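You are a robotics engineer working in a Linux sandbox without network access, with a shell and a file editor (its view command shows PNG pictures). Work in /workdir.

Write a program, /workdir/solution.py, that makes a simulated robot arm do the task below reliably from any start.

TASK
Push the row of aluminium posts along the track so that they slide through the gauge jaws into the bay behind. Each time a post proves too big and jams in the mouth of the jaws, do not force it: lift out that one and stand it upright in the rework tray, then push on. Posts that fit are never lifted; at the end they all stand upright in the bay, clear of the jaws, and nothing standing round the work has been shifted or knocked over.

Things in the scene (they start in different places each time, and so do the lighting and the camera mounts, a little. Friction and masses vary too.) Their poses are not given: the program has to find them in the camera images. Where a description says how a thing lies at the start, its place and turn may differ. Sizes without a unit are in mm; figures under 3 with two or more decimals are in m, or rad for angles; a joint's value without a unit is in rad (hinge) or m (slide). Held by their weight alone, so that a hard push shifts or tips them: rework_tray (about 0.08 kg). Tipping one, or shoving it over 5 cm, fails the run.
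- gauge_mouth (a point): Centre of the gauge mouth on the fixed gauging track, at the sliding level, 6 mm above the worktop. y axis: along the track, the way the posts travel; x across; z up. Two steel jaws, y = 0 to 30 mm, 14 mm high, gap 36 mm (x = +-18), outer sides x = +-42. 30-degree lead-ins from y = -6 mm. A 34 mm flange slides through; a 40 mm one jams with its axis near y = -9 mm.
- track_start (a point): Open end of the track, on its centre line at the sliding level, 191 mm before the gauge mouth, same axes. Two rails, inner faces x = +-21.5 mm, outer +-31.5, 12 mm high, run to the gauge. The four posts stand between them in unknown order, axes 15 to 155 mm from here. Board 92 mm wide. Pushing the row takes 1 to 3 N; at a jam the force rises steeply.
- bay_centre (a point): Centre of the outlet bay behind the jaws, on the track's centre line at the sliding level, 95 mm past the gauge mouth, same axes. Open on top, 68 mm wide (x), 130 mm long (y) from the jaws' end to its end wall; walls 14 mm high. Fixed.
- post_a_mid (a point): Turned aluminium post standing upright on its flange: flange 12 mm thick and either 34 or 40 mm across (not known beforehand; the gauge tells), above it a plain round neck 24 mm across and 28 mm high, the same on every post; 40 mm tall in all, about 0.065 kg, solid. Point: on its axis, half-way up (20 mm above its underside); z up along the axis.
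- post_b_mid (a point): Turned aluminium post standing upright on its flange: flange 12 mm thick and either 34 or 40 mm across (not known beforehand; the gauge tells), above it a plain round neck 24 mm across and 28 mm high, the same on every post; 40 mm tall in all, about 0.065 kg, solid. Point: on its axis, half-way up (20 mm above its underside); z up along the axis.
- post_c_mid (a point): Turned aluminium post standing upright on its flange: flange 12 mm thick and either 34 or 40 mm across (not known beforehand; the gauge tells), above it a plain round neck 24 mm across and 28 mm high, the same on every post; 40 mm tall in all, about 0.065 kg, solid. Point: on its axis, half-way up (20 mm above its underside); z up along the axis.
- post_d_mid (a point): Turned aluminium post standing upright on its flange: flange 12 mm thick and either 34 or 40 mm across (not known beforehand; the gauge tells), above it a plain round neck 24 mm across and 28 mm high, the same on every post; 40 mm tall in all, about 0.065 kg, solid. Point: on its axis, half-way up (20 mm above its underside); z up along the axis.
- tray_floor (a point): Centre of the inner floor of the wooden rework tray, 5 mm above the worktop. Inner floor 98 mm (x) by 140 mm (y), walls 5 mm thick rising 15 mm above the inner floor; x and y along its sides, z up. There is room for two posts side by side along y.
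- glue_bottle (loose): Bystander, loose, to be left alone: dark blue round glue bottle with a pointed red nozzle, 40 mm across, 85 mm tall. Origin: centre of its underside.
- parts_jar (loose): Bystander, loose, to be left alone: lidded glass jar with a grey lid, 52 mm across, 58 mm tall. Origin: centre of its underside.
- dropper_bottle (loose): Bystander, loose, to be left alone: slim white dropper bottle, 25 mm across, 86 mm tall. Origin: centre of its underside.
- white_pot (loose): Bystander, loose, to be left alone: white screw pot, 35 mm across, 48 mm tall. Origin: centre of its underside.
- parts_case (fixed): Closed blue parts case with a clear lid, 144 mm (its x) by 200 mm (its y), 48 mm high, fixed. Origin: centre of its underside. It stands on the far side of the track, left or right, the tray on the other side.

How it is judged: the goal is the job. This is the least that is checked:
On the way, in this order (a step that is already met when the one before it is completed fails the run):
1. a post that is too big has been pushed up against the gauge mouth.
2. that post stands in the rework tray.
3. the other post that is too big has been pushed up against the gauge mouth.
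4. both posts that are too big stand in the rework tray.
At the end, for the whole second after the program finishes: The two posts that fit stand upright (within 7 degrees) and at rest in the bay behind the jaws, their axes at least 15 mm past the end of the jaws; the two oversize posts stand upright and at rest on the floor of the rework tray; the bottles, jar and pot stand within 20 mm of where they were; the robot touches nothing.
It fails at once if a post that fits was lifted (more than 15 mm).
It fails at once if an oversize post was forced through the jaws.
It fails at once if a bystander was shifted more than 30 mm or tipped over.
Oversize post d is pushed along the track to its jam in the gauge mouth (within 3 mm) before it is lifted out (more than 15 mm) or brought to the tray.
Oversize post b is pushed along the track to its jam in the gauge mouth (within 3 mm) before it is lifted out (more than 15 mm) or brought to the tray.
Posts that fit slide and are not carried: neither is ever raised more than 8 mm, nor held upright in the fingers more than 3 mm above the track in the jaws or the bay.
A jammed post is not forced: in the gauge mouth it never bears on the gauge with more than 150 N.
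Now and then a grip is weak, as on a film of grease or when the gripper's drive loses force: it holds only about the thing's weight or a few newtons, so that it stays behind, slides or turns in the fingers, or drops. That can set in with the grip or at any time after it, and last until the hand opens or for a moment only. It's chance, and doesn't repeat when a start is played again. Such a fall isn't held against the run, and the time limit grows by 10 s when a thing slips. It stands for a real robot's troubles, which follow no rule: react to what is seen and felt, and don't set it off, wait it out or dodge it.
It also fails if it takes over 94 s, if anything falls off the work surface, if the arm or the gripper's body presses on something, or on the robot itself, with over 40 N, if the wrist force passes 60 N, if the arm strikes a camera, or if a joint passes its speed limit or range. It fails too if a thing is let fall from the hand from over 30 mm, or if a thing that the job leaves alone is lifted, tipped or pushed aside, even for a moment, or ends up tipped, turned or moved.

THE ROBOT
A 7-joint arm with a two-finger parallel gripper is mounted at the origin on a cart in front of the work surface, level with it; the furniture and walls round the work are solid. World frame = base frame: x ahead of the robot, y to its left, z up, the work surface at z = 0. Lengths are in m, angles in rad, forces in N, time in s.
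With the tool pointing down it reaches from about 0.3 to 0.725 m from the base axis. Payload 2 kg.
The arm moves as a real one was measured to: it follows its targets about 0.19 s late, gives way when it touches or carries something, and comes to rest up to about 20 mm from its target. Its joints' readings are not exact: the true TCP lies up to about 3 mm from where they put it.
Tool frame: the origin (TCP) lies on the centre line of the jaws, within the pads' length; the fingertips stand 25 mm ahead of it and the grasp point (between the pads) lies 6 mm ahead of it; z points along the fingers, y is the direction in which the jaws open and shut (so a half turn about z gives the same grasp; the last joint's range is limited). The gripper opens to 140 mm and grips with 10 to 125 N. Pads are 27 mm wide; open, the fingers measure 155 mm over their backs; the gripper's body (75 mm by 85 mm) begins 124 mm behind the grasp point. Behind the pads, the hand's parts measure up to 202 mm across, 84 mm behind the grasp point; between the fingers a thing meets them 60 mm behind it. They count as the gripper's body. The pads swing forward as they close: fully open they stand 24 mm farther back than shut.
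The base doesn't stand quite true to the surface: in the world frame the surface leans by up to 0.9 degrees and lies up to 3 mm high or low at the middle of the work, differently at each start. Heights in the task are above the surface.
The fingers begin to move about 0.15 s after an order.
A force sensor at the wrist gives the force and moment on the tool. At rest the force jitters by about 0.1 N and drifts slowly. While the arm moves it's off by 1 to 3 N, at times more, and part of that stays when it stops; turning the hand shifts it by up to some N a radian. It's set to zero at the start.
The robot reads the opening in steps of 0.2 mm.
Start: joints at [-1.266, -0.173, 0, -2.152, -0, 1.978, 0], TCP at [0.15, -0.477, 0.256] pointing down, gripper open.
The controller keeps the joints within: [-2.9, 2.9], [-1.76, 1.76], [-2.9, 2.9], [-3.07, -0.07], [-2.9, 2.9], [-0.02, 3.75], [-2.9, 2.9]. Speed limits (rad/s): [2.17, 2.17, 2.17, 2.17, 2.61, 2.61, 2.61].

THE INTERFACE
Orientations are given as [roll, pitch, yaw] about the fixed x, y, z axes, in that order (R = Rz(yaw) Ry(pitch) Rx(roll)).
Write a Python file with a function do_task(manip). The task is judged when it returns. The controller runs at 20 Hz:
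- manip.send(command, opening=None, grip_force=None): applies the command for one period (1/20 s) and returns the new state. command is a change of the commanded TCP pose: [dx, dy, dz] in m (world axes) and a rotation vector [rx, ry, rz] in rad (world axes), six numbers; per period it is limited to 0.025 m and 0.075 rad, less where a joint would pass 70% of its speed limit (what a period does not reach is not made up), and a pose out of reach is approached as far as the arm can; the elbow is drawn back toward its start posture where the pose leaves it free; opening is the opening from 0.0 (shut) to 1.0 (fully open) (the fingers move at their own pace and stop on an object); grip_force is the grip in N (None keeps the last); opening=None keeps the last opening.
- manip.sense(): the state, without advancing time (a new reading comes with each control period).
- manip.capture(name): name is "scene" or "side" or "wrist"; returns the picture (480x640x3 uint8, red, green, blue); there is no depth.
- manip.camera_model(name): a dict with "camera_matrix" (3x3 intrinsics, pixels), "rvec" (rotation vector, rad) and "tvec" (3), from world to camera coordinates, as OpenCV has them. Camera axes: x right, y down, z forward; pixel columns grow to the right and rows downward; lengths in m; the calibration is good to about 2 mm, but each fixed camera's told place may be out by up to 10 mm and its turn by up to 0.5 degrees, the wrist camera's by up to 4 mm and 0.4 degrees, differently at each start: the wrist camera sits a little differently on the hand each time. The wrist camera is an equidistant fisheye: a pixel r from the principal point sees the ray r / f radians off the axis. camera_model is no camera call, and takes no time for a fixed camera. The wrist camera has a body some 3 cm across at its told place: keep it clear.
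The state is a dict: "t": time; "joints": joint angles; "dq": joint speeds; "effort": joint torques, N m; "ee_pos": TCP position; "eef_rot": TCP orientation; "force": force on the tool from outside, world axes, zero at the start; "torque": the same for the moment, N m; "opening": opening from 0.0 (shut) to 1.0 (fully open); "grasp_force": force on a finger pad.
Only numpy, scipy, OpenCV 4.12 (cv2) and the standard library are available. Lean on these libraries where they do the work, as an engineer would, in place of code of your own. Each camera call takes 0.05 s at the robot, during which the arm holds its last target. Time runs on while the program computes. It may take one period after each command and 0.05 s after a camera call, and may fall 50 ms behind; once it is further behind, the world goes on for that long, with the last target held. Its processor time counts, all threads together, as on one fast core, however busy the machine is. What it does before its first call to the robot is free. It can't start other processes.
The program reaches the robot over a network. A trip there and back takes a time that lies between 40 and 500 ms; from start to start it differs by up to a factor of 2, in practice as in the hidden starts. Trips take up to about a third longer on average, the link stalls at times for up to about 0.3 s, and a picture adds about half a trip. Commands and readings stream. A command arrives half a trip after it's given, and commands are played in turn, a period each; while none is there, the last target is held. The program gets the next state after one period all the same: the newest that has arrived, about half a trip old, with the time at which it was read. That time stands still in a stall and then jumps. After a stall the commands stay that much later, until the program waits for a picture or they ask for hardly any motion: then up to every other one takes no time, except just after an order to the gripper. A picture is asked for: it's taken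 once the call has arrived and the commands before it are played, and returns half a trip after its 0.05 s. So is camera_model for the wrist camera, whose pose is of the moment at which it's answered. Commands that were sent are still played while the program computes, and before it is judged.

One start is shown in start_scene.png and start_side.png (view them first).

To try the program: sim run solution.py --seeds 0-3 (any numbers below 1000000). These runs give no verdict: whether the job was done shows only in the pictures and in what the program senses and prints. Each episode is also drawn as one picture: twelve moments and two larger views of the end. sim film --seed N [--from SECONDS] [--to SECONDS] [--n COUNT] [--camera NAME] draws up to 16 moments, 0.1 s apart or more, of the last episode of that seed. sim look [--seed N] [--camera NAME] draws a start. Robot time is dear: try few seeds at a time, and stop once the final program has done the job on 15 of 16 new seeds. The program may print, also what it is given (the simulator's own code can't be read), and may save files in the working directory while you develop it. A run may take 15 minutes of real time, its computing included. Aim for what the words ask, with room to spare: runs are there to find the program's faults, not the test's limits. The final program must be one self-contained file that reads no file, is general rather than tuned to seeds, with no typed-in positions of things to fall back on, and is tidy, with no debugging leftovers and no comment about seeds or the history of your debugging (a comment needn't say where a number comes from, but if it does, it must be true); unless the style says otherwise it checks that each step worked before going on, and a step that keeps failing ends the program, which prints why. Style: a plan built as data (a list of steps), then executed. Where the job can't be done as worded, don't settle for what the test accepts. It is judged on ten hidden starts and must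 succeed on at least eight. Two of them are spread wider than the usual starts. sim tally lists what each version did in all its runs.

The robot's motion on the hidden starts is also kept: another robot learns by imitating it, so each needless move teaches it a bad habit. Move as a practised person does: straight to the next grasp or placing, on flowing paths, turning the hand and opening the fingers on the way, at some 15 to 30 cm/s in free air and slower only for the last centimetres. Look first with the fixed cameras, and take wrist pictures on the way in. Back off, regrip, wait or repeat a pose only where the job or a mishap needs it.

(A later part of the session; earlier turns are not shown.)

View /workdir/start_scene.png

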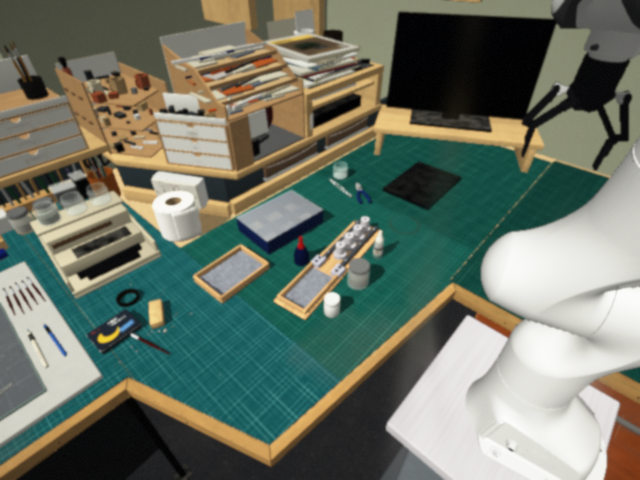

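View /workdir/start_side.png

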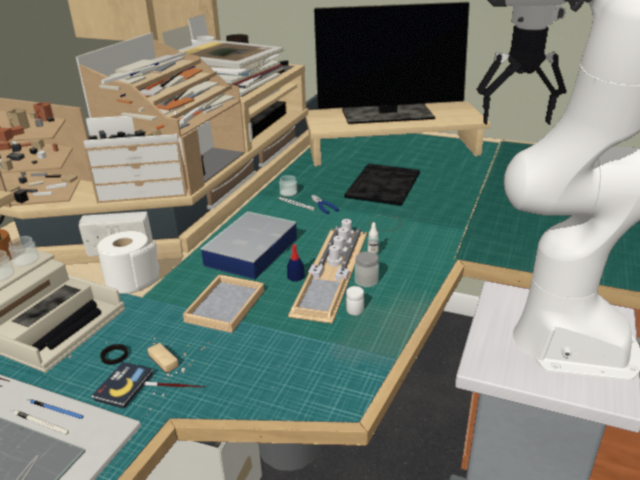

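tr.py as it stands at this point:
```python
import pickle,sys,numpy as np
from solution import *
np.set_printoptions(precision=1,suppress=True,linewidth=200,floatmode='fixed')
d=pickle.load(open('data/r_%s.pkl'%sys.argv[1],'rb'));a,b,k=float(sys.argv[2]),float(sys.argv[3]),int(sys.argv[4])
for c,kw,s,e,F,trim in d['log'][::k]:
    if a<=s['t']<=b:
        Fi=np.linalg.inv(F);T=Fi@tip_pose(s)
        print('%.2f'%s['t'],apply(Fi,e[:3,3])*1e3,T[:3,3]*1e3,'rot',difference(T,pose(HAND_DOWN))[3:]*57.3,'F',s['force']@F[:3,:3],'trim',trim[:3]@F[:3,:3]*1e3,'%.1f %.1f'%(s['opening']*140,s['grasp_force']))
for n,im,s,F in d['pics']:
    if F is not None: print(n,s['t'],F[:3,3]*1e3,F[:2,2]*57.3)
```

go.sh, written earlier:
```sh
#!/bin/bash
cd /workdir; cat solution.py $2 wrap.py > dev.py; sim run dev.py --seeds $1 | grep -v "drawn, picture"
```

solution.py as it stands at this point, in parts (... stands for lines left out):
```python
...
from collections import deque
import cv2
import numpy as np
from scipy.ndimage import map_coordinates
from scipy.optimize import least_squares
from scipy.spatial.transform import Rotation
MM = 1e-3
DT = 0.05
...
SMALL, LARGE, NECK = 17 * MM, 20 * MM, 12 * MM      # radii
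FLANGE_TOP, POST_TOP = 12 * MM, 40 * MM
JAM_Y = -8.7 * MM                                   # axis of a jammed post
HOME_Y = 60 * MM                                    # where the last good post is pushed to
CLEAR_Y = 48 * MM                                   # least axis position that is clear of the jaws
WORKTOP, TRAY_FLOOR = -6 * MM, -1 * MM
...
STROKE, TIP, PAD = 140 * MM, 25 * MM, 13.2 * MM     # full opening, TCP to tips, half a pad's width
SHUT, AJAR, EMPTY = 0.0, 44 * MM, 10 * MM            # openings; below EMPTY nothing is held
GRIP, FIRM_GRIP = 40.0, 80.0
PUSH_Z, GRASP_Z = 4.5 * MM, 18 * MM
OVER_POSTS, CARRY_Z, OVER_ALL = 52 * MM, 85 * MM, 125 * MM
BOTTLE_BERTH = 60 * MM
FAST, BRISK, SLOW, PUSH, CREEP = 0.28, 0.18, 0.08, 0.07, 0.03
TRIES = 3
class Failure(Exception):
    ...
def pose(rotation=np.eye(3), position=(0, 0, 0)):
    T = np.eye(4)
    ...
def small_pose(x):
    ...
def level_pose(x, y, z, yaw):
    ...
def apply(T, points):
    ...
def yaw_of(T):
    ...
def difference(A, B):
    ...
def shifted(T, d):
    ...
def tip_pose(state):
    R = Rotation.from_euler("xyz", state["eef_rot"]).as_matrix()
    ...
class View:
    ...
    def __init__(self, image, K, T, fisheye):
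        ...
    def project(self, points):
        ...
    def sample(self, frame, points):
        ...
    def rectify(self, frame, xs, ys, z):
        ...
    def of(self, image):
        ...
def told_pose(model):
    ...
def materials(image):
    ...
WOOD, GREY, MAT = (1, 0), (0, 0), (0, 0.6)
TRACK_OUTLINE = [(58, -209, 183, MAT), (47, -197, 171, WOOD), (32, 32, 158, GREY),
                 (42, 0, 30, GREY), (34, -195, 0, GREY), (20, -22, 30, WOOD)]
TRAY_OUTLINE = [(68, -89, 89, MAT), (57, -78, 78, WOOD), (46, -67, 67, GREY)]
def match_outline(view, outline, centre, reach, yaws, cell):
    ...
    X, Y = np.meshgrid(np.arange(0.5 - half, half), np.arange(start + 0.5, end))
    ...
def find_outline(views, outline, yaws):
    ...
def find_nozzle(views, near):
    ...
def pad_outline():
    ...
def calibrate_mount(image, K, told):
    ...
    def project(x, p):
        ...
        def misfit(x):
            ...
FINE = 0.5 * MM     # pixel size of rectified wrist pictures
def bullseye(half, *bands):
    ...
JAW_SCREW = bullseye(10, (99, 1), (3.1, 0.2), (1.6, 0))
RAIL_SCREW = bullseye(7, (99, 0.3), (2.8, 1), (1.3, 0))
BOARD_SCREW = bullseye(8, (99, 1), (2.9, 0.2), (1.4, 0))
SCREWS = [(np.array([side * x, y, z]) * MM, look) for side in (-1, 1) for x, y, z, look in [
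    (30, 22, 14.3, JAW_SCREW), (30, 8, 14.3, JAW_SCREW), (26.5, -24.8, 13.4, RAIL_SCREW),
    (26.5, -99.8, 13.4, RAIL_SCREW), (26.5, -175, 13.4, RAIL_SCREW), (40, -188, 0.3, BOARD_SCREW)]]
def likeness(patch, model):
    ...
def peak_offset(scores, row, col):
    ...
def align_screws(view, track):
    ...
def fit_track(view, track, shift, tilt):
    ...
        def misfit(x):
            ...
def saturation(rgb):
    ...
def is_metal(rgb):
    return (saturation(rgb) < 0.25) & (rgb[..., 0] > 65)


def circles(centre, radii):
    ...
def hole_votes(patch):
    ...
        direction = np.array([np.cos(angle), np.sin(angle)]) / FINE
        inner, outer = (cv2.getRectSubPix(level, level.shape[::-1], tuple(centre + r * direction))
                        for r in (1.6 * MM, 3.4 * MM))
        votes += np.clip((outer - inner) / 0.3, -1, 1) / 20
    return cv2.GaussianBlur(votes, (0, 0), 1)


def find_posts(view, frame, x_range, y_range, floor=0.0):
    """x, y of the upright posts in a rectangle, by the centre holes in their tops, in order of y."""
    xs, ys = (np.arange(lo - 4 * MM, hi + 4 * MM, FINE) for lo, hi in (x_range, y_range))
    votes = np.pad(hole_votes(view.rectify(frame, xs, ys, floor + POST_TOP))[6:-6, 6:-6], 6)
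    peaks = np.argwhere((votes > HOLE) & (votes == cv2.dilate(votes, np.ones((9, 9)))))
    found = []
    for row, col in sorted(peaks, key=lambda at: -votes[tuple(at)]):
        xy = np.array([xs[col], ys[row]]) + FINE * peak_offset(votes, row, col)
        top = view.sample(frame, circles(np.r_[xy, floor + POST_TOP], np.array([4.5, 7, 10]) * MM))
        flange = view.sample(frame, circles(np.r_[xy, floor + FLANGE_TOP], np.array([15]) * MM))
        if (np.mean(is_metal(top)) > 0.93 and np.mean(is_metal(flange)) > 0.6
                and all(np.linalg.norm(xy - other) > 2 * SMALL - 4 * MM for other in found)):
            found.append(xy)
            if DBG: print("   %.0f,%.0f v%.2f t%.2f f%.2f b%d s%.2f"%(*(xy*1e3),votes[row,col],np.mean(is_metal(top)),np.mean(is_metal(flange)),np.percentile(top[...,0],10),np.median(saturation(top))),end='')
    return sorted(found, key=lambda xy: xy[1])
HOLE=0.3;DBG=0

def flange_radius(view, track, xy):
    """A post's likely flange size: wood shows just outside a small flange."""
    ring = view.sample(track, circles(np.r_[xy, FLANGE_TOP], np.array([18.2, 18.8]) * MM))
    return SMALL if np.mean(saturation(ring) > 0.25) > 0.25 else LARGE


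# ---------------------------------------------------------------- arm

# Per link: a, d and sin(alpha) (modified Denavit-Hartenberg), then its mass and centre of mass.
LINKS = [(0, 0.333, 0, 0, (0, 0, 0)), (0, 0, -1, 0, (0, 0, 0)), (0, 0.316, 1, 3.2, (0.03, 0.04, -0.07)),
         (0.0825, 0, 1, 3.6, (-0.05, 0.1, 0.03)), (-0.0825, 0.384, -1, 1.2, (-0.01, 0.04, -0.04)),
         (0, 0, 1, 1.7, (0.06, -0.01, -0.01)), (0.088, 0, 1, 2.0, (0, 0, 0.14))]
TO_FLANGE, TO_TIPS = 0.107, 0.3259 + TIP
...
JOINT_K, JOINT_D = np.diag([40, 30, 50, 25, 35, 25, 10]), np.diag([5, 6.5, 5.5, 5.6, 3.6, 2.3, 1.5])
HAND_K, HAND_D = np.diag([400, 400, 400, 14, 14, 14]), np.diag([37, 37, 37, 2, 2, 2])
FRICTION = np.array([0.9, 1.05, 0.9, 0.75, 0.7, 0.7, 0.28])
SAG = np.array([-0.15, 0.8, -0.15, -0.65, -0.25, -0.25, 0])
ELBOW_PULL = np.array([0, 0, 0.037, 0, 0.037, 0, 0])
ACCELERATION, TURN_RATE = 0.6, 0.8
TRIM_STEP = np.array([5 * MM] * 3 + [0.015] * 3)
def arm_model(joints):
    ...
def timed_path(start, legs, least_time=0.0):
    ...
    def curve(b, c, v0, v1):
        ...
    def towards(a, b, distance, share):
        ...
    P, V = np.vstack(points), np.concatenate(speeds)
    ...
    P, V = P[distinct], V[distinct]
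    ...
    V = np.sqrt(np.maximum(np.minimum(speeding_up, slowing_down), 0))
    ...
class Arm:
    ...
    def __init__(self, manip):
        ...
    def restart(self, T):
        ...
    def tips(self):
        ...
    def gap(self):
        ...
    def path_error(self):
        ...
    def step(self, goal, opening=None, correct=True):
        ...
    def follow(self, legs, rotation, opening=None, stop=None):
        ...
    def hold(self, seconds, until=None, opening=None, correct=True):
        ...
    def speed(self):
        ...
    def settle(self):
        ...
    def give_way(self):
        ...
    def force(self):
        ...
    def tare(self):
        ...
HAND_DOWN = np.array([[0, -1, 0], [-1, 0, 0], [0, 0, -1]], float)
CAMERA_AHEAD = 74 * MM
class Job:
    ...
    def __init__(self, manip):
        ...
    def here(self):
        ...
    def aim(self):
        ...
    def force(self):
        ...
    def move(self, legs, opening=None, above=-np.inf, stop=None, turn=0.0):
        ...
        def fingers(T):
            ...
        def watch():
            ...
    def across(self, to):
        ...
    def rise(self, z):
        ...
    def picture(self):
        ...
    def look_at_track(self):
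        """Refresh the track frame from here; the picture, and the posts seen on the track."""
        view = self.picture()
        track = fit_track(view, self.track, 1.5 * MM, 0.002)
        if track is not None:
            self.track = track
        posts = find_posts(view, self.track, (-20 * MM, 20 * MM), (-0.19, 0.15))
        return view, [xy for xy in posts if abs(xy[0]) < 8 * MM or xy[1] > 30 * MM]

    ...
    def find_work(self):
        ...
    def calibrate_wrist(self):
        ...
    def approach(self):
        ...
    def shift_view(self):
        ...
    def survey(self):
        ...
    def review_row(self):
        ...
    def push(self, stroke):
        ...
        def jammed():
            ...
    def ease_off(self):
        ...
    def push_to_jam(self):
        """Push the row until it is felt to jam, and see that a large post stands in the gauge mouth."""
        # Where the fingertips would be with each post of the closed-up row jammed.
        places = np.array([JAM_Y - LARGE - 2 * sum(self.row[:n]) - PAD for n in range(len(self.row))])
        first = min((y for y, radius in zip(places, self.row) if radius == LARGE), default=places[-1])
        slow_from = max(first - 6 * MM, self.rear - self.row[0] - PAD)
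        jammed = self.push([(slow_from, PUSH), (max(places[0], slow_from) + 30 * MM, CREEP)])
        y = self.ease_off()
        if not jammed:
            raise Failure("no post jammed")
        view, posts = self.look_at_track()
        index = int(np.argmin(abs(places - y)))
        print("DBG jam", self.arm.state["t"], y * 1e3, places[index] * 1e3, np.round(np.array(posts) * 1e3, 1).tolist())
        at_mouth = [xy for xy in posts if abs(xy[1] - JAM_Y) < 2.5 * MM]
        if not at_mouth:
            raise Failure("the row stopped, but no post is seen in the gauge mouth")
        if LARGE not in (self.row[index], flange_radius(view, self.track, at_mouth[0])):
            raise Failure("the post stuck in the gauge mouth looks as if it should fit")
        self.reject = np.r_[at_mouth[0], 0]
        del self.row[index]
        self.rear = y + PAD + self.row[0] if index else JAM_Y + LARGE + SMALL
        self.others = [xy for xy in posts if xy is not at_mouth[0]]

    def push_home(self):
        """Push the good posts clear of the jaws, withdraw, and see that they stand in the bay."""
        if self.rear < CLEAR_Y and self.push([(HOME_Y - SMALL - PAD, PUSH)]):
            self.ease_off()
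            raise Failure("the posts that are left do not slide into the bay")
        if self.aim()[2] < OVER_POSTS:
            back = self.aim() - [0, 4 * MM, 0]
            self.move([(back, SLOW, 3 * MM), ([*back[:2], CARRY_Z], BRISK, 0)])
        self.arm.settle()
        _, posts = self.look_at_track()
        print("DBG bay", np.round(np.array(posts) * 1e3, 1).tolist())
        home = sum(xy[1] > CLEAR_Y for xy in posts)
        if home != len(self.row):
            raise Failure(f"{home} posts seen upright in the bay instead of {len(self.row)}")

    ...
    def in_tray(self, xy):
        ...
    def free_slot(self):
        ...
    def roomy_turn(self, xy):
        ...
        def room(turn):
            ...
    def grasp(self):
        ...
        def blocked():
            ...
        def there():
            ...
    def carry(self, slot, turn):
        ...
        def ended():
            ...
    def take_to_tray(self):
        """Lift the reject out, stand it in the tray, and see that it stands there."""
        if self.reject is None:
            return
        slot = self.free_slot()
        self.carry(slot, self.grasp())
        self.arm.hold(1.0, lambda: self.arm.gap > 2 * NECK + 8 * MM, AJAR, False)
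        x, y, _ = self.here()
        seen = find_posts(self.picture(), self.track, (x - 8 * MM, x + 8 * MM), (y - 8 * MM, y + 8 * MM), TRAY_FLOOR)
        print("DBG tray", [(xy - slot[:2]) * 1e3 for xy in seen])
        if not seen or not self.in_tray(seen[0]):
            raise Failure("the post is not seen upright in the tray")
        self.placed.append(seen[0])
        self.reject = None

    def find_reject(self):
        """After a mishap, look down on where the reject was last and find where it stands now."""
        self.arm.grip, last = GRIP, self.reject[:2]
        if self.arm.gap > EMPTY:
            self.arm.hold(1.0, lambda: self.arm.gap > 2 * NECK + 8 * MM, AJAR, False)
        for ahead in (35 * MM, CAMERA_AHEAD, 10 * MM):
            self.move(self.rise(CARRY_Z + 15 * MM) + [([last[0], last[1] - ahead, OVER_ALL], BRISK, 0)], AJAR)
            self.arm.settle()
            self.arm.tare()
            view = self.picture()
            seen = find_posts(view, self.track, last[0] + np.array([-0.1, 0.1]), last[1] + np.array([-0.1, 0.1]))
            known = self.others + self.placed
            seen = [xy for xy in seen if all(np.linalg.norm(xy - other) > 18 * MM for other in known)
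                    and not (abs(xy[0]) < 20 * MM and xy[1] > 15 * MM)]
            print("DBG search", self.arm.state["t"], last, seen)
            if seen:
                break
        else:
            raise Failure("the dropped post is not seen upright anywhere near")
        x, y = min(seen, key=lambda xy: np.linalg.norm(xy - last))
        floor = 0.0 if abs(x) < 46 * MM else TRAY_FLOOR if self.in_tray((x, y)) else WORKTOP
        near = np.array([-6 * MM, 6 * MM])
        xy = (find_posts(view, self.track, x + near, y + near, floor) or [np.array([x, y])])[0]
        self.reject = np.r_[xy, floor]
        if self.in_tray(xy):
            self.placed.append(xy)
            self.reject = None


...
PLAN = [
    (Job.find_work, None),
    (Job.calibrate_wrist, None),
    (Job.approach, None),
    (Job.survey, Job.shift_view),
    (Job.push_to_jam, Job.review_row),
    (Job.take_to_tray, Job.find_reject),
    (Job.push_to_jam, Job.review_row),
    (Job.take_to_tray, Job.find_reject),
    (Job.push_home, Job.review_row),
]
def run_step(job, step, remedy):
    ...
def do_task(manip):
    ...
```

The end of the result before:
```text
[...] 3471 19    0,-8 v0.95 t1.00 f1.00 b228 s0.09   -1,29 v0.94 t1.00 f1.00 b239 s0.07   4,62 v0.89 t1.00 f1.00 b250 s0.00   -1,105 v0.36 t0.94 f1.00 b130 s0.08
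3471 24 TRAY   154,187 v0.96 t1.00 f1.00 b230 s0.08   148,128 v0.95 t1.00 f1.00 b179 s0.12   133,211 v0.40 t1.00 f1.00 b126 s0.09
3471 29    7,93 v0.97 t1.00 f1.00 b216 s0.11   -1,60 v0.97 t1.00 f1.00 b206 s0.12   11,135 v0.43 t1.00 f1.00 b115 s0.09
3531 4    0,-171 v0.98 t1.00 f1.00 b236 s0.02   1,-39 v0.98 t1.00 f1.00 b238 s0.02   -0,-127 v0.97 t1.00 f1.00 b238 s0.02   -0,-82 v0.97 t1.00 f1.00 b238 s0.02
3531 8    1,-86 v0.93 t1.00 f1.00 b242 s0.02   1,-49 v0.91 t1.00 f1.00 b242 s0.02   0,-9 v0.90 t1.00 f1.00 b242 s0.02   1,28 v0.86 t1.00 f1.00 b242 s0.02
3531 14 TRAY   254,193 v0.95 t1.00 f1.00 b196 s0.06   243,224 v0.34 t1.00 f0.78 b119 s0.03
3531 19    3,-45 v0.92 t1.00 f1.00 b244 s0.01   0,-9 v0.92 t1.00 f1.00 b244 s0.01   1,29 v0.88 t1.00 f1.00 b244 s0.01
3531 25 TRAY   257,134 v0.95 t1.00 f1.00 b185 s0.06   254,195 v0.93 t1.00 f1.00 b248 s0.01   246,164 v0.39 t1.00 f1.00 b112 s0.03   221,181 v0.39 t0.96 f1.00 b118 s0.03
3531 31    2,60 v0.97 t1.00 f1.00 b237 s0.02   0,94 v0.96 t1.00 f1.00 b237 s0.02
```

```bash
cd /workdir; python - <<'E'
import re
s=open('solution.py').read()
s=re.sub(r"\n *if DBG: print.*","",s).replace("HOLE=0.3;DBG=0\n","\n")
s=s.replace("y_range, floor=0.0):","y_range, floor=0.0, least=0.7):").replace("votes > HOLE","votes > least")
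s=s.replace("(saturation(rgb) < 0.25) & (rgb[..., 0] > 65)","(saturation(rgb) < 0.3) & (rgb[..., 0] > 60)")
a=s.index("def flange_radius");b=s.index("# ---------------------------------------------------------------- arm")
s=s[:a]+'''def find_post_at(view, frame, xy, within, floor=0.0):
    """x, y of an upright post that is expected close to a place, or None."""
    span = np.array([-within, within])
    seen = find_posts(view, frame, xy[0] + span, xy[1] + span, floor, least=0.58)
    return seen[0] if seen else None


def flange_radius(view, track, xy):
    """A post's likely flange size: the colour of wood shows just outside a small flange."""
    colour = saturation(view.sample(track, circles(np.r_[xy, FLANGE_TOP], np.array([14.5, 18.5]) * MM)))
    return SMALL if np.mean(colour[1] - colour[0] > 0.1) > 0.22 else LARGE


'''+s[b:]
s=s.replace("(-20 * MM, 20 * MM), (-0.19, 0.15))","(-20 * MM, 20 * MM), (self.here()[1] + 5 * MM, 0.15))")
a=s.index("        at_mouth = [xy");b=s.index("    def push_home")
s=s[:a]+'''        post = find_post_at(view, self.track, (0, JAM_Y), 1.5 * MM)
        if post is None:
            raise Failure("the row stopped, but no post is seen in the gauge mouth")
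        if LARGE not in (self.row[index], flange_radius(view, self.track, post)):
            raise Failure("the post stuck in the gauge mouth looks as if it should fit")
        axes = 2 * np.cumsum(self.row) - self.row
        self.reject = np.r_[post, 0]
        self.others = [np.array([0, y]) for y in np.delete(axes - axes[index] + JAM_Y, index)]
        del self.row[index]
        self.rear = self.others[0][1]

'''+s[b:]
s=s.replace('''        x, y, _ = self.here()
        seen = find_posts(self.picture(), self.track, (x - 8 * MM, x + 8 * MM), (y - 8 * MM, y + 8 * MM), TRAY_FLOOR)
        print("DBG tray", [(xy - slot[:2]) * 1e3 for xy in seen])
        if not seen or not self.in_tray(seen[0]):
            raise Failure("the post is not seen upright in the tray")
        self.placed.append(seen[0])
''','''        post = find_post_at(self.picture(), self.track, self.here(), 6 * MM, TRAY_FLOOR)
        if post is None or not self.in_tray(post):
            raise Failure("the post is not seen upright in the tray")
        self.placed.append(post)
''')
s=s.replace("and not (abs(xy[0]) < 20 * MM and xy[1] > 15 * MM)]","and flange_radius(view, self.track, xy) == LARGE]")
s=s.replace('''        near = np.array([-6 * MM, 6 * MM])
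        xy = (find_posts(view, self.track, x + near, y + near, floor) or [np.array([x, y])])[0]
''','''        xy = find_post_at(view, self.track, (x, y), 6 * MM, floor)
        if xy is None:
            raise Failure("the dropped post is not seen clearly")
''')
open('solution.py','w').write(s)
s=open('wrap.py').read()
s=s.replace("    tag=","""    weak=[(round(l[2]['t'],2),round(l[2]['grasp_force'],1)) for l in r.log if 0.09<l[2]['opening']<0.172 and l[2]['grasp_force']<30]
    if len(weak)>4: print('WEAK',len(weak),weak[:6],weak[-3:])
    tag=""")
open('wrap.py','w').write(s)
E
cat > sz.py <<'E'
from solution import *
import pickle,glob
for f in sorted(glob.glob('data/r_*')):
    d=pickle.load(open(f,'rb'));n,im,s,F=d['pics'][3]
    v=View(im,d['K'],tip_pose(s)@d['mount'],True);F=fit_track(v,align_screws(v,F),.006,.008);o=[]
    for xy in find_posts(v,F,(-.008,.008),(-.19,-.01)):
        c=saturation(v.sample(F,circles(np.r_[xy,FLANGE_TOP],np.array([14.5,18.5])*MM)));o.append(round(np.mean(c[1]-c[0]>.1),2))
    print(f[7:11],*o,end=' | ')
E
python sz.py; ./go.sh 8-15 | grep -v "DBG grip\|  printed"
```

```text
3102 1.0 1.0 0.03 0.0 | 3127 0.0 1.0 1.0 0.0 | 3157 0.0 0.0 1.0 1.0 | 3211 1.0 0.0 1.0 0.0 | 3301 1.0 0.0 0.0 0.89 | 3467 1.0 0.0 0.0 1.0 | 3471 0.0 1.0 1.0 0.0 | 3531 1.0 0.0 0.0 0.89 | seed 8: ran (30.79 s, 0.44 s of it while the program computed)
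  peaks (forces smoothed over 0.04 s; joint_speed as a share of its limit): {'wrist_N': 11.79, 'joint_speed': 0.53}
    DBG posts [[-0.4, -170.4], [-0.5, -127.2], [0.3, -83.2], [-0.5, -39.2]] [0.02, 0.017, 0.017, 0.02] [ 0.221 -0.121] [ 0.065 -0.012]
    DBG jam 7.7167 -146.35897427073473 -149.9 [[-1.4, -115.8], [0.8, -79.0], [4.6, -45.4], [0.1, -8.6]]
    DBG down 13.1083 [-0.809  0.303  0.903] 0.021632 39.771136958152056
    DBG jam 19.15 -40.49655356963469 -41.9 [[0.0, -8.5], [-1.0, 28.7], [3.6, 62.4]]
    DBG down 24.0167 [ 1.65   0.765 -1.683] 0.021424 39.84856931492686
    DBG bay [[-1.4, 59.3], [6.6, 92.3]]
    Done: the posts that fit are in the bay, the oversize ones in the tray.
    tag 3217168
seed 9: ran (29.94 s, 0.39 s of it while the program computed)
  peaks (forces smoothed over 0.04 s; joint_speed as a share of its limit): {'wrist_N': 11.76, 'joint_speed': 0.51}
    DBG posts [[1.1, -169.5], [0.9, -125.2], [0.7, -83.5], [1.0, -38.5]] [0.02, 0.017, 0.017, 0.02] [ 0.192 -0.006] [0.064 0.02 ]
    DBG jam 7.425 -146.48589276542972 -149.9 [[0.2, -116.3], [-0.5, -79.4], [0.1, -45.7], [0.2, -8.9]]
    DBG down 12.6417 [ 0.803  0.085 -0.442] 0.021424 40.06547559052706
    DBG jam 18.575 -40.74355034954823 -41.9 [[0.5, -8.5], [-0.4, 28.8], [3.3, 62.6]]
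    DBG down 23.3667 [ 2.363 -0.551 -0.05 ] 0.021424 40.09056810289621
    DBG bay [[-0.9, 59.6], [5.5, 93.0]]
    Done: the posts that fit are in the bay, the oversize ones in the tray.
    WEAK 6 [(1.61, 0.0), (8.24, 0.0), (12.99, 24.7), (14.18, 0.0), (19.47, 0.0), (24.88, 0.0)] [(14.18, 0.0), (19.47, 0.0), (24.88, 0.0)]
    tag 3189163
seed 10: ran (29.67 s, 0.38 s of it while the program computed)
  peaks (forces smoothed over 0.04 s; joint_speed as a share of its limit): {'wrist_N': 10.84, 'joint_speed': 0.44}
    DBG posts [[-0.2, -170.5], [1.0, -126.7], [0.8, -83.7], [0.6, -38.6]] [0.02, 0.017, 0.02, 0.017] [ 0.159 -0.183] [ 0.06  -0.017]
    DBG jam 7.975 -112.54922163878705 -115.90000000000002 [[0.6, -81.6], [4.7, -45.0], [0.1, -8.6], [-0.7, 28.4]]
    DBG down 13.4333 [ 2.457 -0.388  0.417] 0.021424 40.515380166471004
    DBG jam 18.5667 -41.08845195784176 -41.9 [[0.1, -8.2], [1.1, 28.9], [-3.2, 62.2]]
    DBG down 23.1417 [ 0.949 -0.674  0.046] 0.021424 39.50842788442969
    DBG bay [[2.8, 59.0], [-6.4, 91.6]]
    Done: the posts that fit are in the bay, the oversize ones in the tray.
    WEAK 6 [(1.49, 0.0), (1.52, 0.0), (9.03, 0.0), (15.02, 0.0), (19.39, 0.0), (24.44, 0.0)] [(15.02, 0.0), (19.39, 0.0), (24.44, 0.0)]
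    tag 3177099
seed 11: ran (29.62 s, 0.4 s of it while the program computed)
  peaks (forces smoothed over 0.04 s; joint_speed as a share of its limit): {'wrist_N': 9.94, 'joint_speed': 0.42}
    DBG posts [[-0.0, -170.9], [-0.7, -126.7], [-0.1, -82.6], [-0.6, -40.7]] [0.02, 0.017, 0.017, 0.02] [0.148 0.202] [ 0.061 -0.003]
    DBG jam 6.8083 -146.2634756633146 -149.9 [[1.2, -115.7], [-4.5, -79.4], [-0.4, -45.8], [0.1, -8.7]]
    DBG down 12.1833 [1.155 0.395 4.492] 0.021632 40.258559708017856
    DBG jam 18.725 -41.00616289941113 -41.9 [[-0.1, -8.3], [-1.0, 28.8], [3.0, 62.6]]
    DBG down 23.25 [1.379 0.799 4.119] 0.021424 40.408837432041764
    DBG bay [[-0.6, 59.3], [6.0, 92.5]]
    Done: the posts that fit are in the bay, the oversize ones in the tray.
    WEAK 5 [(1.38, 0.0), (7.79, 0.0), (9.39, 29.0), (13.53, 0.0), (24.57, 0.0)] [(9.39, 29.0), (13.53, 0.0), (24.57, 0.0)]
    tag 3147643
seed 12: ran (29.85 s, 0.39 s of it while the program computed)
  peaks (forces smoothed over 0.04 s; joint_speed as a share of its limit): {'wrist_N': 10.63, 'joint_speed': 0.39}
    DBG posts [[0.6, -169.3], [0.8, -125.3], [0.7, -83.6], [-0.5, -40.0]] [0.02, 0.02, 0.017, 0.017] [ 0.23  -0.221] [0.065 0.017]
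    DBG jam 8.3917 -78.7433919940693 -81.9 [[1.4, -48.3], [-0.1, -8.6], [1.1, 28.2], [-2.4, 61.7]]
    DBG down 13.7 [ 0.145 -0.542  1.066] 0.021424 39.68391052912921
    DBG jam 18.475 -41.42165006465695 -41.9 [[-0.2, -8.2], [0.9, 28.8], [-2.6, 62.3]]
    DBG down 23.2833 [ 0.879  0.086 -0.359] 0.022463999999999998 23.19389820098877
    DBG bay [[0.7, 61.5], [-5.3, 94.7]]
    Done: the posts that fit are in the bay, the oversize ones in the tray.
    WEAK 61 [(1.51, 0.0), (9.19, 0.0), (15.07, 0.0), (19.23, 0.0), (20.63, 24.8), (20.68, 23.5)] [(23.33, 23.2), (23.52, 6.3), (24.57, 0.0)]
    tag 3218124
seed 13: ran (30.57 s, 0.39 s of it while the program computed)
  peaks (forces smoothed over 0.04 s; joint_speed as a share of its limit): {'wrist_N': 9.83, 'joint_speed': 0.43}
    DBG posts [[1.1, -171.0], [0.7, -125.5], [-0.8, -82.2], [-0.1, -38.9]] [0.02, 0.02, 0.017, 0.017] [ 0.206 -0.244] [0.063 0.023]
    DBG jam 8.0917 -78.83447486104197 -81.9 [[-1.4, -48.0], [0.2, -8.3], [-0.8, 28.6], [2.3, 62.0]]
    DBG down 13.3417 [ 0.089 -1.397  1.31 ] 0.021424 39.836971554905176
    DBG jam 18.3333 -40.82376845587763 -41.9 [[0.1, -7.9], [-0.8, 29.0], [2.3, 62.4]]
    DBG down 23.3083 [-4.438 -1.036  4.014] 0.021424 39.35201212763786
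    DBG bay [[-1.5, 60.3], [4.4, 93.6]]
    Done: the posts that fit are in the bay, the oversize ones in the tray.
    WEAK 8 [(1.45, 0.0), (9.0, 0.0), (10.2, 7.5), (14.88, 0.0), (19.21, 0.0), (20.21, 5.1)] [(20.21, 5.1), (25.08, 0.0), (25.12, 0.0)]
    tag 3128063
seed 14: ran (31.26 s, 0.38 s of it while the program computed)
  peaks (forces smoothed over 0.04 s; joint_speed as a share of its limit): {'wrist_N': 13.62, 'joint_speed': 0.46}
    DBG posts [[-0.8, -170.7], [0.8, -126.1], [0.4, -81.7], [0.8, -39.7]] [0.017, 0.02, 0.017, 0.02] [0.197 0.156] [0.07  0.026]
    DBG jam 6.9417 -146.1225244535847 -149.9 [[-4.0, -118.4], [1.7, -81.8], [4.7, -45.2], [0.1, -8.9]]
    DBG down 12.3917 [ 1.213 -0.285  1.369] 0.021424 41.21734628453851
    DBG jam 18.1667 -73.62408450643662 -75.9 [[-4.5, -44.9], [-0.1, -8.3], [0.5, 28.7]]
    DBG down 23.2167 [ 1.352 -2.379  0.534] 0.022671999999999998 20.33847749233246
    DBG bay [[-1.3, 57.7], [5.1, 91.1]]
    Done: the posts that fit are in the bay, the oversize ones in the tray.
    WEAK 61 [(1.46, 0.0), (12.63, 26.0), (13.67, 0.0), (13.71, 0.0), (18.97, 0.0), (20.57, 22.5)] [(23.22, 20.3), (23.27, 20.3), (24.9, 0.0)]
    tag 3401560
seed 15: ran (31.8 s, 0.4 s of it while the program computed)
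  peaks (forces smoothed over 0.04 s; joint_speed as a share of its limit): {'wrist_N': 10.37, 'joint_speed': 0.45}
    DBG posts [[0.6, -170.1], [0.7, -126.2], [-0.4, -82.8], [0.9, -40.9]] [0.017, 0.017, 0.02, 0.02] [0.17  0.072] [0.057 0.019]
    DBG jam 7.5583 -144.6745690750304 -149.9 [[4.0, -118.5], [4.5, -84.7], [-1.5, -48.4], [0.0, -8.7]]
    DBG down 13.5417 [ 0.132 -4.17   3.011] 0.021424 39.68056635931134
    DBG jam 18.9833 -107.91729922390384 -109.9 [[-0.1, -78.4], [4.5, -44.9], [0.0, -8.5]]
    DBG down 23.7833 [1.397 1.878 4.997] 0.01872 83.81334811449051
    DBG bay [[-1.0, 59.6], [5.1, 93.1]]
    Done: the posts that fit are in the bay, the oversize ones in the tray.
    WEAK 8 [(1.49, 0.0), (8.6, 0.0), (10.6, 7.3), (15.22, 0.0), (19.78, 0.0), (21.69, 16.5)] [(21.69, 16.5), (21.74, 6.2), (25.08, 0.0)]
    tag 3063718
8 run
```

```bash
cd /workdir; python tr.py 3063718 21.4 22.2 1 | cut -c1-60,85-; python tr.py 3211143 28.0 29.3 1| cut -c1-60,85-;  python tr.py 3128063 22.2 24.2 1; python tr.py 3218124 20.3 21 1 | cut -c1-60,85-
```

```text
21.44 [ 0.0 -8.5 23.3] [-0.7 -9.6 17.7] rot [-0.0  0.0  0.1] [1.6 1.2 0.0] 21.4 39.4
21.48 [ 0.0 -8.5 26.8] [-0.6 -9.5 17.8] rot [-0.0  0.0  0.1] [1.7 1.3 0.1] 21.4 39.2
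21.53 [ 0.0 -8.5 31.2] [-0.6 -9.6 18.5] rot [-0.1  0.0  0.0] [1.8 1.4 0.1] 21.4 39.2
21.58 [ 0.0 -8.5 36.7] [-0.6 -9.8 20.4] rot [-0.1  0.1  0.0] [1.9 1.6 0.1] 21.4 39.2
21.64 [ 0.0 -8.5 43.3] [-0.4 -9.8 24.4] rot [-0.2  0.1  0.0] [1.9 1.7 0.1] 21.4 39.2
21.69 [ 0.1 -8.5 50.5] [-0.3 -9.9 29.2] rot [-0.2  0.1  0.0] [2.0 1.9 0.1] 22.9 16.5
21.74 [ 0.6 -8.7 57.6] [ 0.2 -9.7 35.2] rot [-0.2  0.1  0.0] [2.0 2.1 0.1] 23.5 6.2
21.79 [ 1.6 -9.1 64.2] [ 1.0 -9.4 42.5] rot [-0.2 -0.0  0.0] [2.0 2.2 0.1] 18.7 83.3
21.83 [ 3.3 -9.8 69.9] [ 1.8 -9.1 48.9] rot [-0.2 -0.1 -0.0] [1.9 2.3 0.1] 18.7 83.3
21.88 [  5.9 -10.9  74.6] [ 2.8 -9.0 55.2] rot [-0.2 -0.2 -0rim [1.7 2.4 0.1] 18.7 83.3
21.94 [  9.5 -12.4  78.3] [ 4.6 -9.3 64.2] rot [-0.1 -0.3 -0rim [1.4 2.5 0.1] 18.7 83.3
21.98 [ 14.3 -14.3  80.9] [ 6.2 -9.7 69.0] rot [-0.1 -0.3 -0rim [1.1 2.5 0.2] 18.7 83.4
22.04 [ 20.4 -16.8  82.6] [  9.2 -10.9  74.4] rot [-0.0 -0.3rim [0.8 2.4 0.4] 18.7 83.4
22.09 [ 27.8 -19.8  83.6] [ 12.8 -12.4  77.9] rot [ 0.0 -0.3] trim [0.5 2.4 0.6] 18.7 83.4
22.14 [ 36.2 -22.7  84.2] [ 17.2 -14.6  80.6] rot [ 0.1 -0.3] trim [0.4 2.3 0.8] 18.7 83.4
22.19 [ 45.2 -25.1  84.6] [ 22.9 -17.2  82.6] rot [ 0.1 -0.2] trim [0.3 2.2 0.9] 18.7 83.5
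wrist 0.7917 [457.6 156.2   6.0] [0.0 0.0]
wrist 3.8417 [457.6 156.2   6.0] [0.0 0.0]
wrist 7.9333 [467.1 146.1   6.3] [ 0.0 -0.3]
wrist 14.375 [467.7 149.3   6.5] [ 0.1 -0.3]
wrist 19.1417 [467.7 149.3   6.5] [ 0.1 -0.3]
wrist 24.2417 [467.2 149.1   7.1] [ 0.1 -0.1]
wrist 30.475 [467.2 149.1   7.1] [ 0.1 -0.1]
28.01 [ 0.2 -8.9 20.6] [-0.8 -9.3 16.7] rot [-0.0  0.2  0.1] [ 1.5 -0.0 -0.5] 21.4 39.3
28.06 [ 0.2 -8.9 23.2] [-0.7 -9.3 16.9] rot [-0.0  0.2  0.1] [ 1.6  0.0 -0.3] 21.4 39.1
28.12 [ 0.2 -8.9 26.7] [-0.5 -9.4 17.5] rot [-0.0  0.2  0.0] [ 1.7  0.1 -0.2] 21.4 39.0
28.16 [ 0.2 -8.9 31.1] [-0.7 -9.5 18.7] rot [-0.1  0.2  0.0] [ 1.7  0.1 -0.2] 21.4 39.1
28.21 [ 0.2 -8.9 36.5] [-0.7 -9.6 21.4] rot [-0.1  0.1  0.0] [ 1.8  0.1 -0.2] 21.4 39.1
28.26 [ 0.2 -8.9 43.1] [-0.8 -9.7 25.2] rot [-0.1  0.1  0.0] [ 1.9  0.2 -0.2] 21.4 39.1
28.31 [ 0.3 -8.9 50.3] [-0.8 -9.9 30.2] rot [-0.2  0.0  0.0] [ 2.1  0.3 -0.2] 21.4 39.1
28.36 [ 0.6 -9.2 57.4] [ -0.7 -10.1  36.5] rot [-0.2  0.0  0rim [ 2.2  0.5 -0.2] 21.4 39.1
28.41 [ 1.5 -9.8 63.9] [ -0.0 -10.3  43.8] rot [-0.2 -0.0 -0rim [ 2.3  0.6 -0.2] 21.4 39.1
28.47 [  3.0 -10.9  69.7] [  1.3 -10.6  52.8] rot [-0.3 -0.1] trim [ 2.3  0.8 -0.2] 21.4 39.1
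28.50 [  5.2 -12.6  74.4] [  2.2 -10.8  57.8] rot [-0.3 -0.2] trim [ 2.2  1.0 -0.2] 21.4 39.1
28.56 [  8.2 -14.9  78.1] [  4.1 -11.6  65.4] rot [-0.3 -0.2] trim [ 2.1  1.1 -0.2] 21.4 39.1
28.61 [ 12.3 -18.0  80.8] [  6.2 -12.6  70.9] rot [-0.2 -0.3] trim [ 1.8  1.3 -0.1] 21.4 39.1
28.66 [ 17.4 -21.8  82.5] [  8.8 -14.2  75.3] rot [-0.2 -0.3] trim [1.6 1.4 0.1] 21.4 39.1
28.72 [ 23.7 -26.6  83.5] [ 12.6 -16.8  79.2] rot [-0.1 -0.3] trim [1.3 1.4 0.2] 21.4 39.1
28.76 [ 31.1 -32.2  84.2] [ 16.1 -19.3  81.3] rot [-0.0 -0.3] trim [1.2 1.4 0.4] 21.4 39.1
28.81 [ 39.7 -38.7  84.5] [ 21.5 -23.2  83.0] rot [ 0.0 -0.2] trim [1.1 1.3 0.4] 21.4 39.1
28.86 [ 49.2 -45.9  84.7] [ 28.1 -27.9  84.0] rot [ 0.1 -0.1] trim [1.0 1.1 0.4] 21.4 39.1
28.91 [ 59.4 -53.5  84.9] [ 36.0 -33.7  84.8] rot [ 0.1 -0.1] trim [0.9 1.0 0.4] 21.4 39.1
28.97 [ 69.9 -61.5  84.9] [ 46.6 -41.5  85.4] rot [0.1 0.0 0rim [0.8 0.8 0.3] 21.4 39.1
29.01 [ 80.7 -69.6  85.0] [ 54.9 -47.6  85.7] rot [0.1 0.0 0rim [0.7 0.6 0.3] 22.7 19.7
29.06 [ 91.6 -77.9  85.0] [ 65.4 -55.3  85.9] rot [0.1 0.1 0rim [0.6 0.4 0.1] 23.3 8.2
29.11 [102.7 -86.2  85.0] [ 76.2 -63.6  86.0] rot [0.0 0.1 0rim [0.4 0.1 0.0] 23.5 7.1
29.16 [113.7 -94.5  85.0] [ 87.1 -72.1  85.9] rot [-0.0  0.1] trim [ 0.2 -0.0 -0.1] 18.3 83.5
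29.21 [ 124.4 -102.6   85.0] [ 97.9 -80.9  85.8] rot [-0.1  1.3] trim [ 0.1 -0.2 -0.2] 18.3 83.4
29.26 [ 134.6 -110.3   85.0] [108.8 -89.7  85.6] rot [-0.2  ] trim [-0.1 -0.3 -0.3] 18.3 83.4
wrist 0.7333 [479.7 -16.4   6.0] [0.0 0.0]
wrist 3.3083 [479.7 -16.4   6.0] [0.0 0.0]
wrist 6.8333 [481.6 -23.4   4.7] [-0.4  0.2]
wrist 8.6583 [481.5 -21.7   3.5] [-0.4  1.0]
wrist 11.1917 [481.0 -23.0   4.2] [-0.5  0.6]
wrist 16.8333 [480.8 -21.6   4.5] [-0.5  0.5]
wrist 21.5583 [480.8 -21.6   4.5] [-0.5  0.5]
wrist 23.3333 [481.4 -21.7   5.5] [-0.4  0.4]
wrist 25.9667 [480.0 -23.5   5.3] [-0.4  0.4]
wrist 30.7417 [481.5 -22.5   5.5] [-0.4  0.2]
wrist 36.1583 [481.5 -22.5   5.5] [-0.4  0.2]
22.21 [ 199.3 -206.1   78.0] [ 142.8 -143.5   86.3] rot [-0.1  0.3  0.3] F [ 1.8  1.1 -0.9] trim [-1.8 -1.1  4.0] 21.4 39.4
22.26 [ 202.4 -209.2   74.5] [ 152.5 -154.4   87.4] rot [-0.1  0.2  0.2] F [ 0.9  1.5 -0.4] trim [-2.2 -1.5  3.8] 21.4 39.4
22.31 [ 204.5 -211.3   70.2] [ 162.0 -165.5   87.8] rot [-0.1  0.1  0.1] F [ 1.7 -0.8  0.4] trim [-2.4 -1.8  3.5] 21.4 39.4
22.36 [ 205.9 -212.6   64.8] [ 170.8 -176.1   87.7] rot [-0.1  0.1  0.0] F [ 2.1  0.3 -0.2] trim [-2.6 -2.1  3.2] 21.4 39.4
22.41 [ 206.7 -213.4   58.9] [ 178.6 -185.6   86.9] rot [-0.1  0.0 -0.1] F [0.8 0.1 0.1] trim [-2.7 -2.2  2.8] 21.4 39.4
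22.46 [ 207.2 -213.9   53.1] [ 185.3 -193.8   85.3] rot [-0.1 -0.0 -0.1] F [ 1.1 -0.3  0.0] trim [-2.7 -2.2  2.6] 21.4 39.4
22.50 [ 207.4 -214.2   47.7] [ 190.5 -199.6   83.4] rot [-0.1 -0.2 -0.2] F [ 1.6  0.9 -0.4] trim [-2.6 -2.0  2.3] 21.4 39.4
22.56 [ 207.6 -214.3   42.8] [ 196.0 -205.8   80.0] rot [-0.0 -0.3 -0.3] F [ 1.0  0.7 -0.3] trim [-2.5 -1.9  2.2] 21.4 39.4
22.60 [ 207.7 -214.4   38.3] [ 198.4 -209.2   76.9] rot [ 0.0 -0.3 -0.3] F [ 1.3 -0.0  0.4] trim [-2.3 -1.7  2.1] 21.4 39.4
22.66 [ 207.7 -214.4   34.1] [ 200.3 -212.8   71.8] rot [ 0.1 -0.2 -0.4] F [ 1.1 -0.0 -0.3] trim [-2.1 -1.4  2.1] 21.4 39.4
22.71 [ 207.8 -214.5   30.4] [ 201.0 -214.9   66.5] rot [ 0.1 -0.2 -0.4] F [ 1.4  1.1 -1.1] trim [-1.7 -1.1  2.1] 21.4 39.4
22.76 [ 207.8 -214.5   27.4] [ 201.5 -216.4   60.8] rot [ 0.1 -0.2 -0.4] F [ 0.5  0.9 -1.3] trim [-1.1 -0.8  2.2] 21.4 39.4
22.81 [ 207.8 -214.5   24.9] [ 201.9 -217.3   55.1] rot [ 0.1 -0.2 -0.4] F [ 0.4  0.6 -1.3] trim [-0.6 -0.4  2.2] 21.4 39.4
22.85 [ 207.8 -214.5   22.9] [ 202.2 -217.5   50.7] rot [ 0.1 -0.3 -0.4] F [ 0.4  0.6 -0.5] trim [-0.0 -0.0  2.2] 21.4 39.4
22.91 [ 207.8 -214.5   21.0] [ 202.6 -217.4   44.9] rot [ 0.2 -0.3 -0.4] F [ 0.7  0.0 -1.1] trim [0.5 0.4 2.2] 21.4 39.4
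22.96 [ 207.8 -214.5   19.4] [ 202.8 -217.1   40.3] rot [ 0.2 -0.3 -0.3] F [ 0.6  1.2 -1.3] trim [1.1 0.8 2.2] 21.4 39.4
23.01 [ 207.8 -214.5   17.8] [ 203.1 -216.8   36.0] rot [ 0.2 -0.3 -0.3] F [ 0.4  0.8 -1.2] trim [1.6 1.1 2.2] 21.4 39.4
23.06 [ 207.8 -214.5   16.2] [ 203.5 -216.5   32.4] rot [ 0.2 -0.3 -0.2] F [ 0.6  1.2 -1.6] trim [2.2 1.4 2.2] 21.4 39.4
23.07 [ 207.8 -214.5   14.7] [ 203.6 -216.4   31.8] rot [ 0.2 -0.3 -0.2] F [ 0.7  1.8 -2.0] trim [2.7 1.6 2.2] 21.4 39.4
23.07 [ 207.8 -214.5   13.2] [ 203.6 -216.4   31.8] rot [ 0.2 -0.3 -0.2] F [ 0.7  1.8 -2.0] trim [3.2 1.9 2.2] 21.4 39.4
23.07 [ 207.8 -214.5   11.7] [ 203.6 -216.4   31.8] rot [ 0.2 -0.3 -0.2] F [ 0.7  1.8 -2.0] trim [3.2 1.9 2.2] 21.4 39.4
23.26 [ 207.8 -214.5   10.2] [ 203.3 -215.8   22.6] rot [ 0.2  0.0 -0.2] F [ 0.0  0.7 -0.9] trim [3.2 1.9 2.2] 21.4 39.4
23.31 [ 207.8 -214.5    8.7] [ 203.4 -215.5   21.0] rot [ 0.2  0.1 -0.1] F [ 0.1  0.6 -1.1] trim [3.7 2.0 2.2] 21.4 39.4
23.36 [ 203.4 -215.5   21.0] [ 203.6 -215.2   19.5] rot [ 0.2  0.2 -0.1] F [ 0.4  0.9 -1.3] trim [3.7 2.0 2.2] 21.4 39.4
23.41 [ 203.4 -215.5   21.0] [ 204.0 -214.8   18.1] rot [ 0.2  0.2 -0.1] F [ 0.7  0.6 -1.4] trim [3.7 2.0 2.2] 21.4 39.4
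23.46 [ 203.4 -215.5   21.0] [ 205.0 -214.4   18.0] rot [ 0.2  0.2 -0.0] F [ 0.5  0.1 -0.4] trim [3.7 2.0 2.2] 21.4 39.4
23.51 [ 203.4 -215.5   21.0] [ 205.9 -214.0   17.8] rot [0.2 0.2 0.0] F [-2.0  0.4  4.8] trim [3.7 2.0 2.2] 21.4 39.9
23.56 [ 203.4 -215.5   21.0] [ 206.8 -213.7   17.8] rot [0.2 0.1 0.1] F [-1.5  0.7  5.1] trim [3.7 2.0 2.2] 21.4 39.9
23.61 [ 203.4 -215.5   21.0] [ 207.3 -213.6   17.7] rot [0.2 0.1 0.1] F [-1.2  0.5  5.3] trim [3.7 2.0 2.2] 21.4 39.9
23.66 [ 203.4 -215.5   21.0] [ 207.5 -213.5   17.7] rot [0.2 0.1 0.1] F [-1.1  0.3  4.9] trim [3.7 2.0 2.2] 21.4 39.9
23.71 [ 203.4 -215.5   21.0] [ 207.6 -213.6   17.9] rot [0.2 0.0 0.1] F [0.1 0.4 1.7] trim [3.7 2.0 2.2] 21.4 39.6
23.71 [ 203.4 -215.5   21.0] [ 207.6 -213.6   17.9] rot [0.2 0.0 0.1] F [0.1 0.4 1.7] trim [3.7 2.0 2.2] 21.4 39.6
23.71 [ 203.4 -215.5   21.0] [ 207.6 -213.6   17.9] rot [0.2 0.0 0.1] F [0.1 0.4 1.7] trim [3.7 2.0 2.2] 21.4 39.6
23.71 [ 203.4 -215.5   21.0] [ 207.6 -213.6   17.9] rot [0.2 0.0 0.1] F [0.1 0.4 1.7] trim [3.7 2.0 2.2] 21.4 39.6
23.91 [ 203.4 -215.5   21.0] [ 208.7 -213.5   18.8] rot [ 0.2 -0.1  0.2] F [-0.1  0.5  0.1] trim [3.7 2.0 2.2] 43.9 0.0
wrist 0.7583 [496.3 105.2   6.0] [0.0 0.0]
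wrist 3.5917 [496.3 105.2   6.0] [0.0 0.0]
wrist 8.35 [502.6  99.3   8.5] [ 0.6 -0.2]
wrist 14.0833 [501.7 101.3   9.5] [ 0.5 -0.4]
wrist 18.5583 [501.7 101.3   9.5] [ 0.5 -0.4]
wrist 24.2833 [501.4 101.1   9.6] [ 0.5 -0.5]
wrist 29.2333 [501.4 101.1   9.6] [ 0.5 -0.5]
20.33 [-0.2 -8.2 18.0] [-0.1 -7.7 17.4] rot [0.0 0.1 0.0] F 1.1  0.9 -0.5] 21.4 39.5
20.38 [-0.2 -8.2 18.0] [-0.2 -7.7 17.3] rot [0.0 0.1 0.0] F 1.1  0.9 -0.4] 21.4 39.6
20.43 [-0.2 -8.2 18.2] [-0.2 -7.7 17.2] rot [0.0 0.1 0.0] F 1.1  0.8 -0.3] 21.4 39.8
20.47 [-0.2 -8.2 18.9] [-0.2 -7.7 17.2] rot [0.0 0.1 0.0] F 1.1  0.8 -0.2] 21.4 39.8
20.52 [-0.2 -8.2 20.5] [-0.1 -7.7 17.3] rot [0.0 0.1 0.0] F 1.1  0.7 -0.1] 21.4 39.8
20.57 [-0.2 -8.2 23.2] [-0.1 -7.7 17.4] rot [0.0 0.1 0.0] F 1.1  0.7 -0.1] 21.4 39.6
20.63 [-0.2 -8.2 26.7] [ 0.1 -7.7 17.9] rot [0.0 0.1 0.0] F .1 0.6 0.0] 22.3 24.8
20.68 [-0.2 -8.2 31.1] [-0.1 -8.0 19.1] rot [-0.0  0.1  0.0] [1.1 0.5 0.0] 22.5 23.5
20.73 [-0.2 -8.2 36.5] [-0.4 -8.4 21.6] rot [-0.0  0.1  0.0] [1.0 0.5 0.0] 22.5 23.2
20.77 [-0.2 -8.2 43.0] [-0.6 -8.8 24.5] rot [-0.1  0.0 -0.0] [1.1 0.5 0.0] 22.5 23.2
20.82 [-0.1 -8.2 50.1] [-0.9 -9.4 28.9] rot [-0.1  0.0 -0.0] [1.1 0.6 0.0] 22.5 23.2
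20.88 [ 0.2 -8.5 57.3] [ -1.2 -10.1  35.6] rot [-0.2 -0.0 -0rim [1.2 0.8 0.0] 22.5 23.2
20.93 [ 1.1 -9.2 63.8] [ -1.1 -10.5  42.6] rot [-0.3 -0.1 -0rim [1.3 1.0 0.0] 22.5 23.2
20.98 [  2.5 -10.3  69.5] [ -0.5 -10.7  48.9] rot [-0.3 -0.1] trim [ 1.5  1.3 -0.0] 22.5 23.2
wrist 0.8083 [464.1 153.1   6.0] [0.0 0.0]
wrist 4.0833 [464.1 153.1   6.0] [0.0 0.0]
wrist 8.55 [466.9 143.6   6.3] [-0.2  0.4]
wrist 14.2167 [466.5 146.3   7.3] [-0.2  0.4]
wrist 18.625 [466.5 146.3   7.3] [-0.2  0.4]
wrist 23.7333 [465.9 146.1   6.4] [-0.2  0.4]
wrist 28.4667 [465.9 146.1   6.4] [-0.2  0.4]
```

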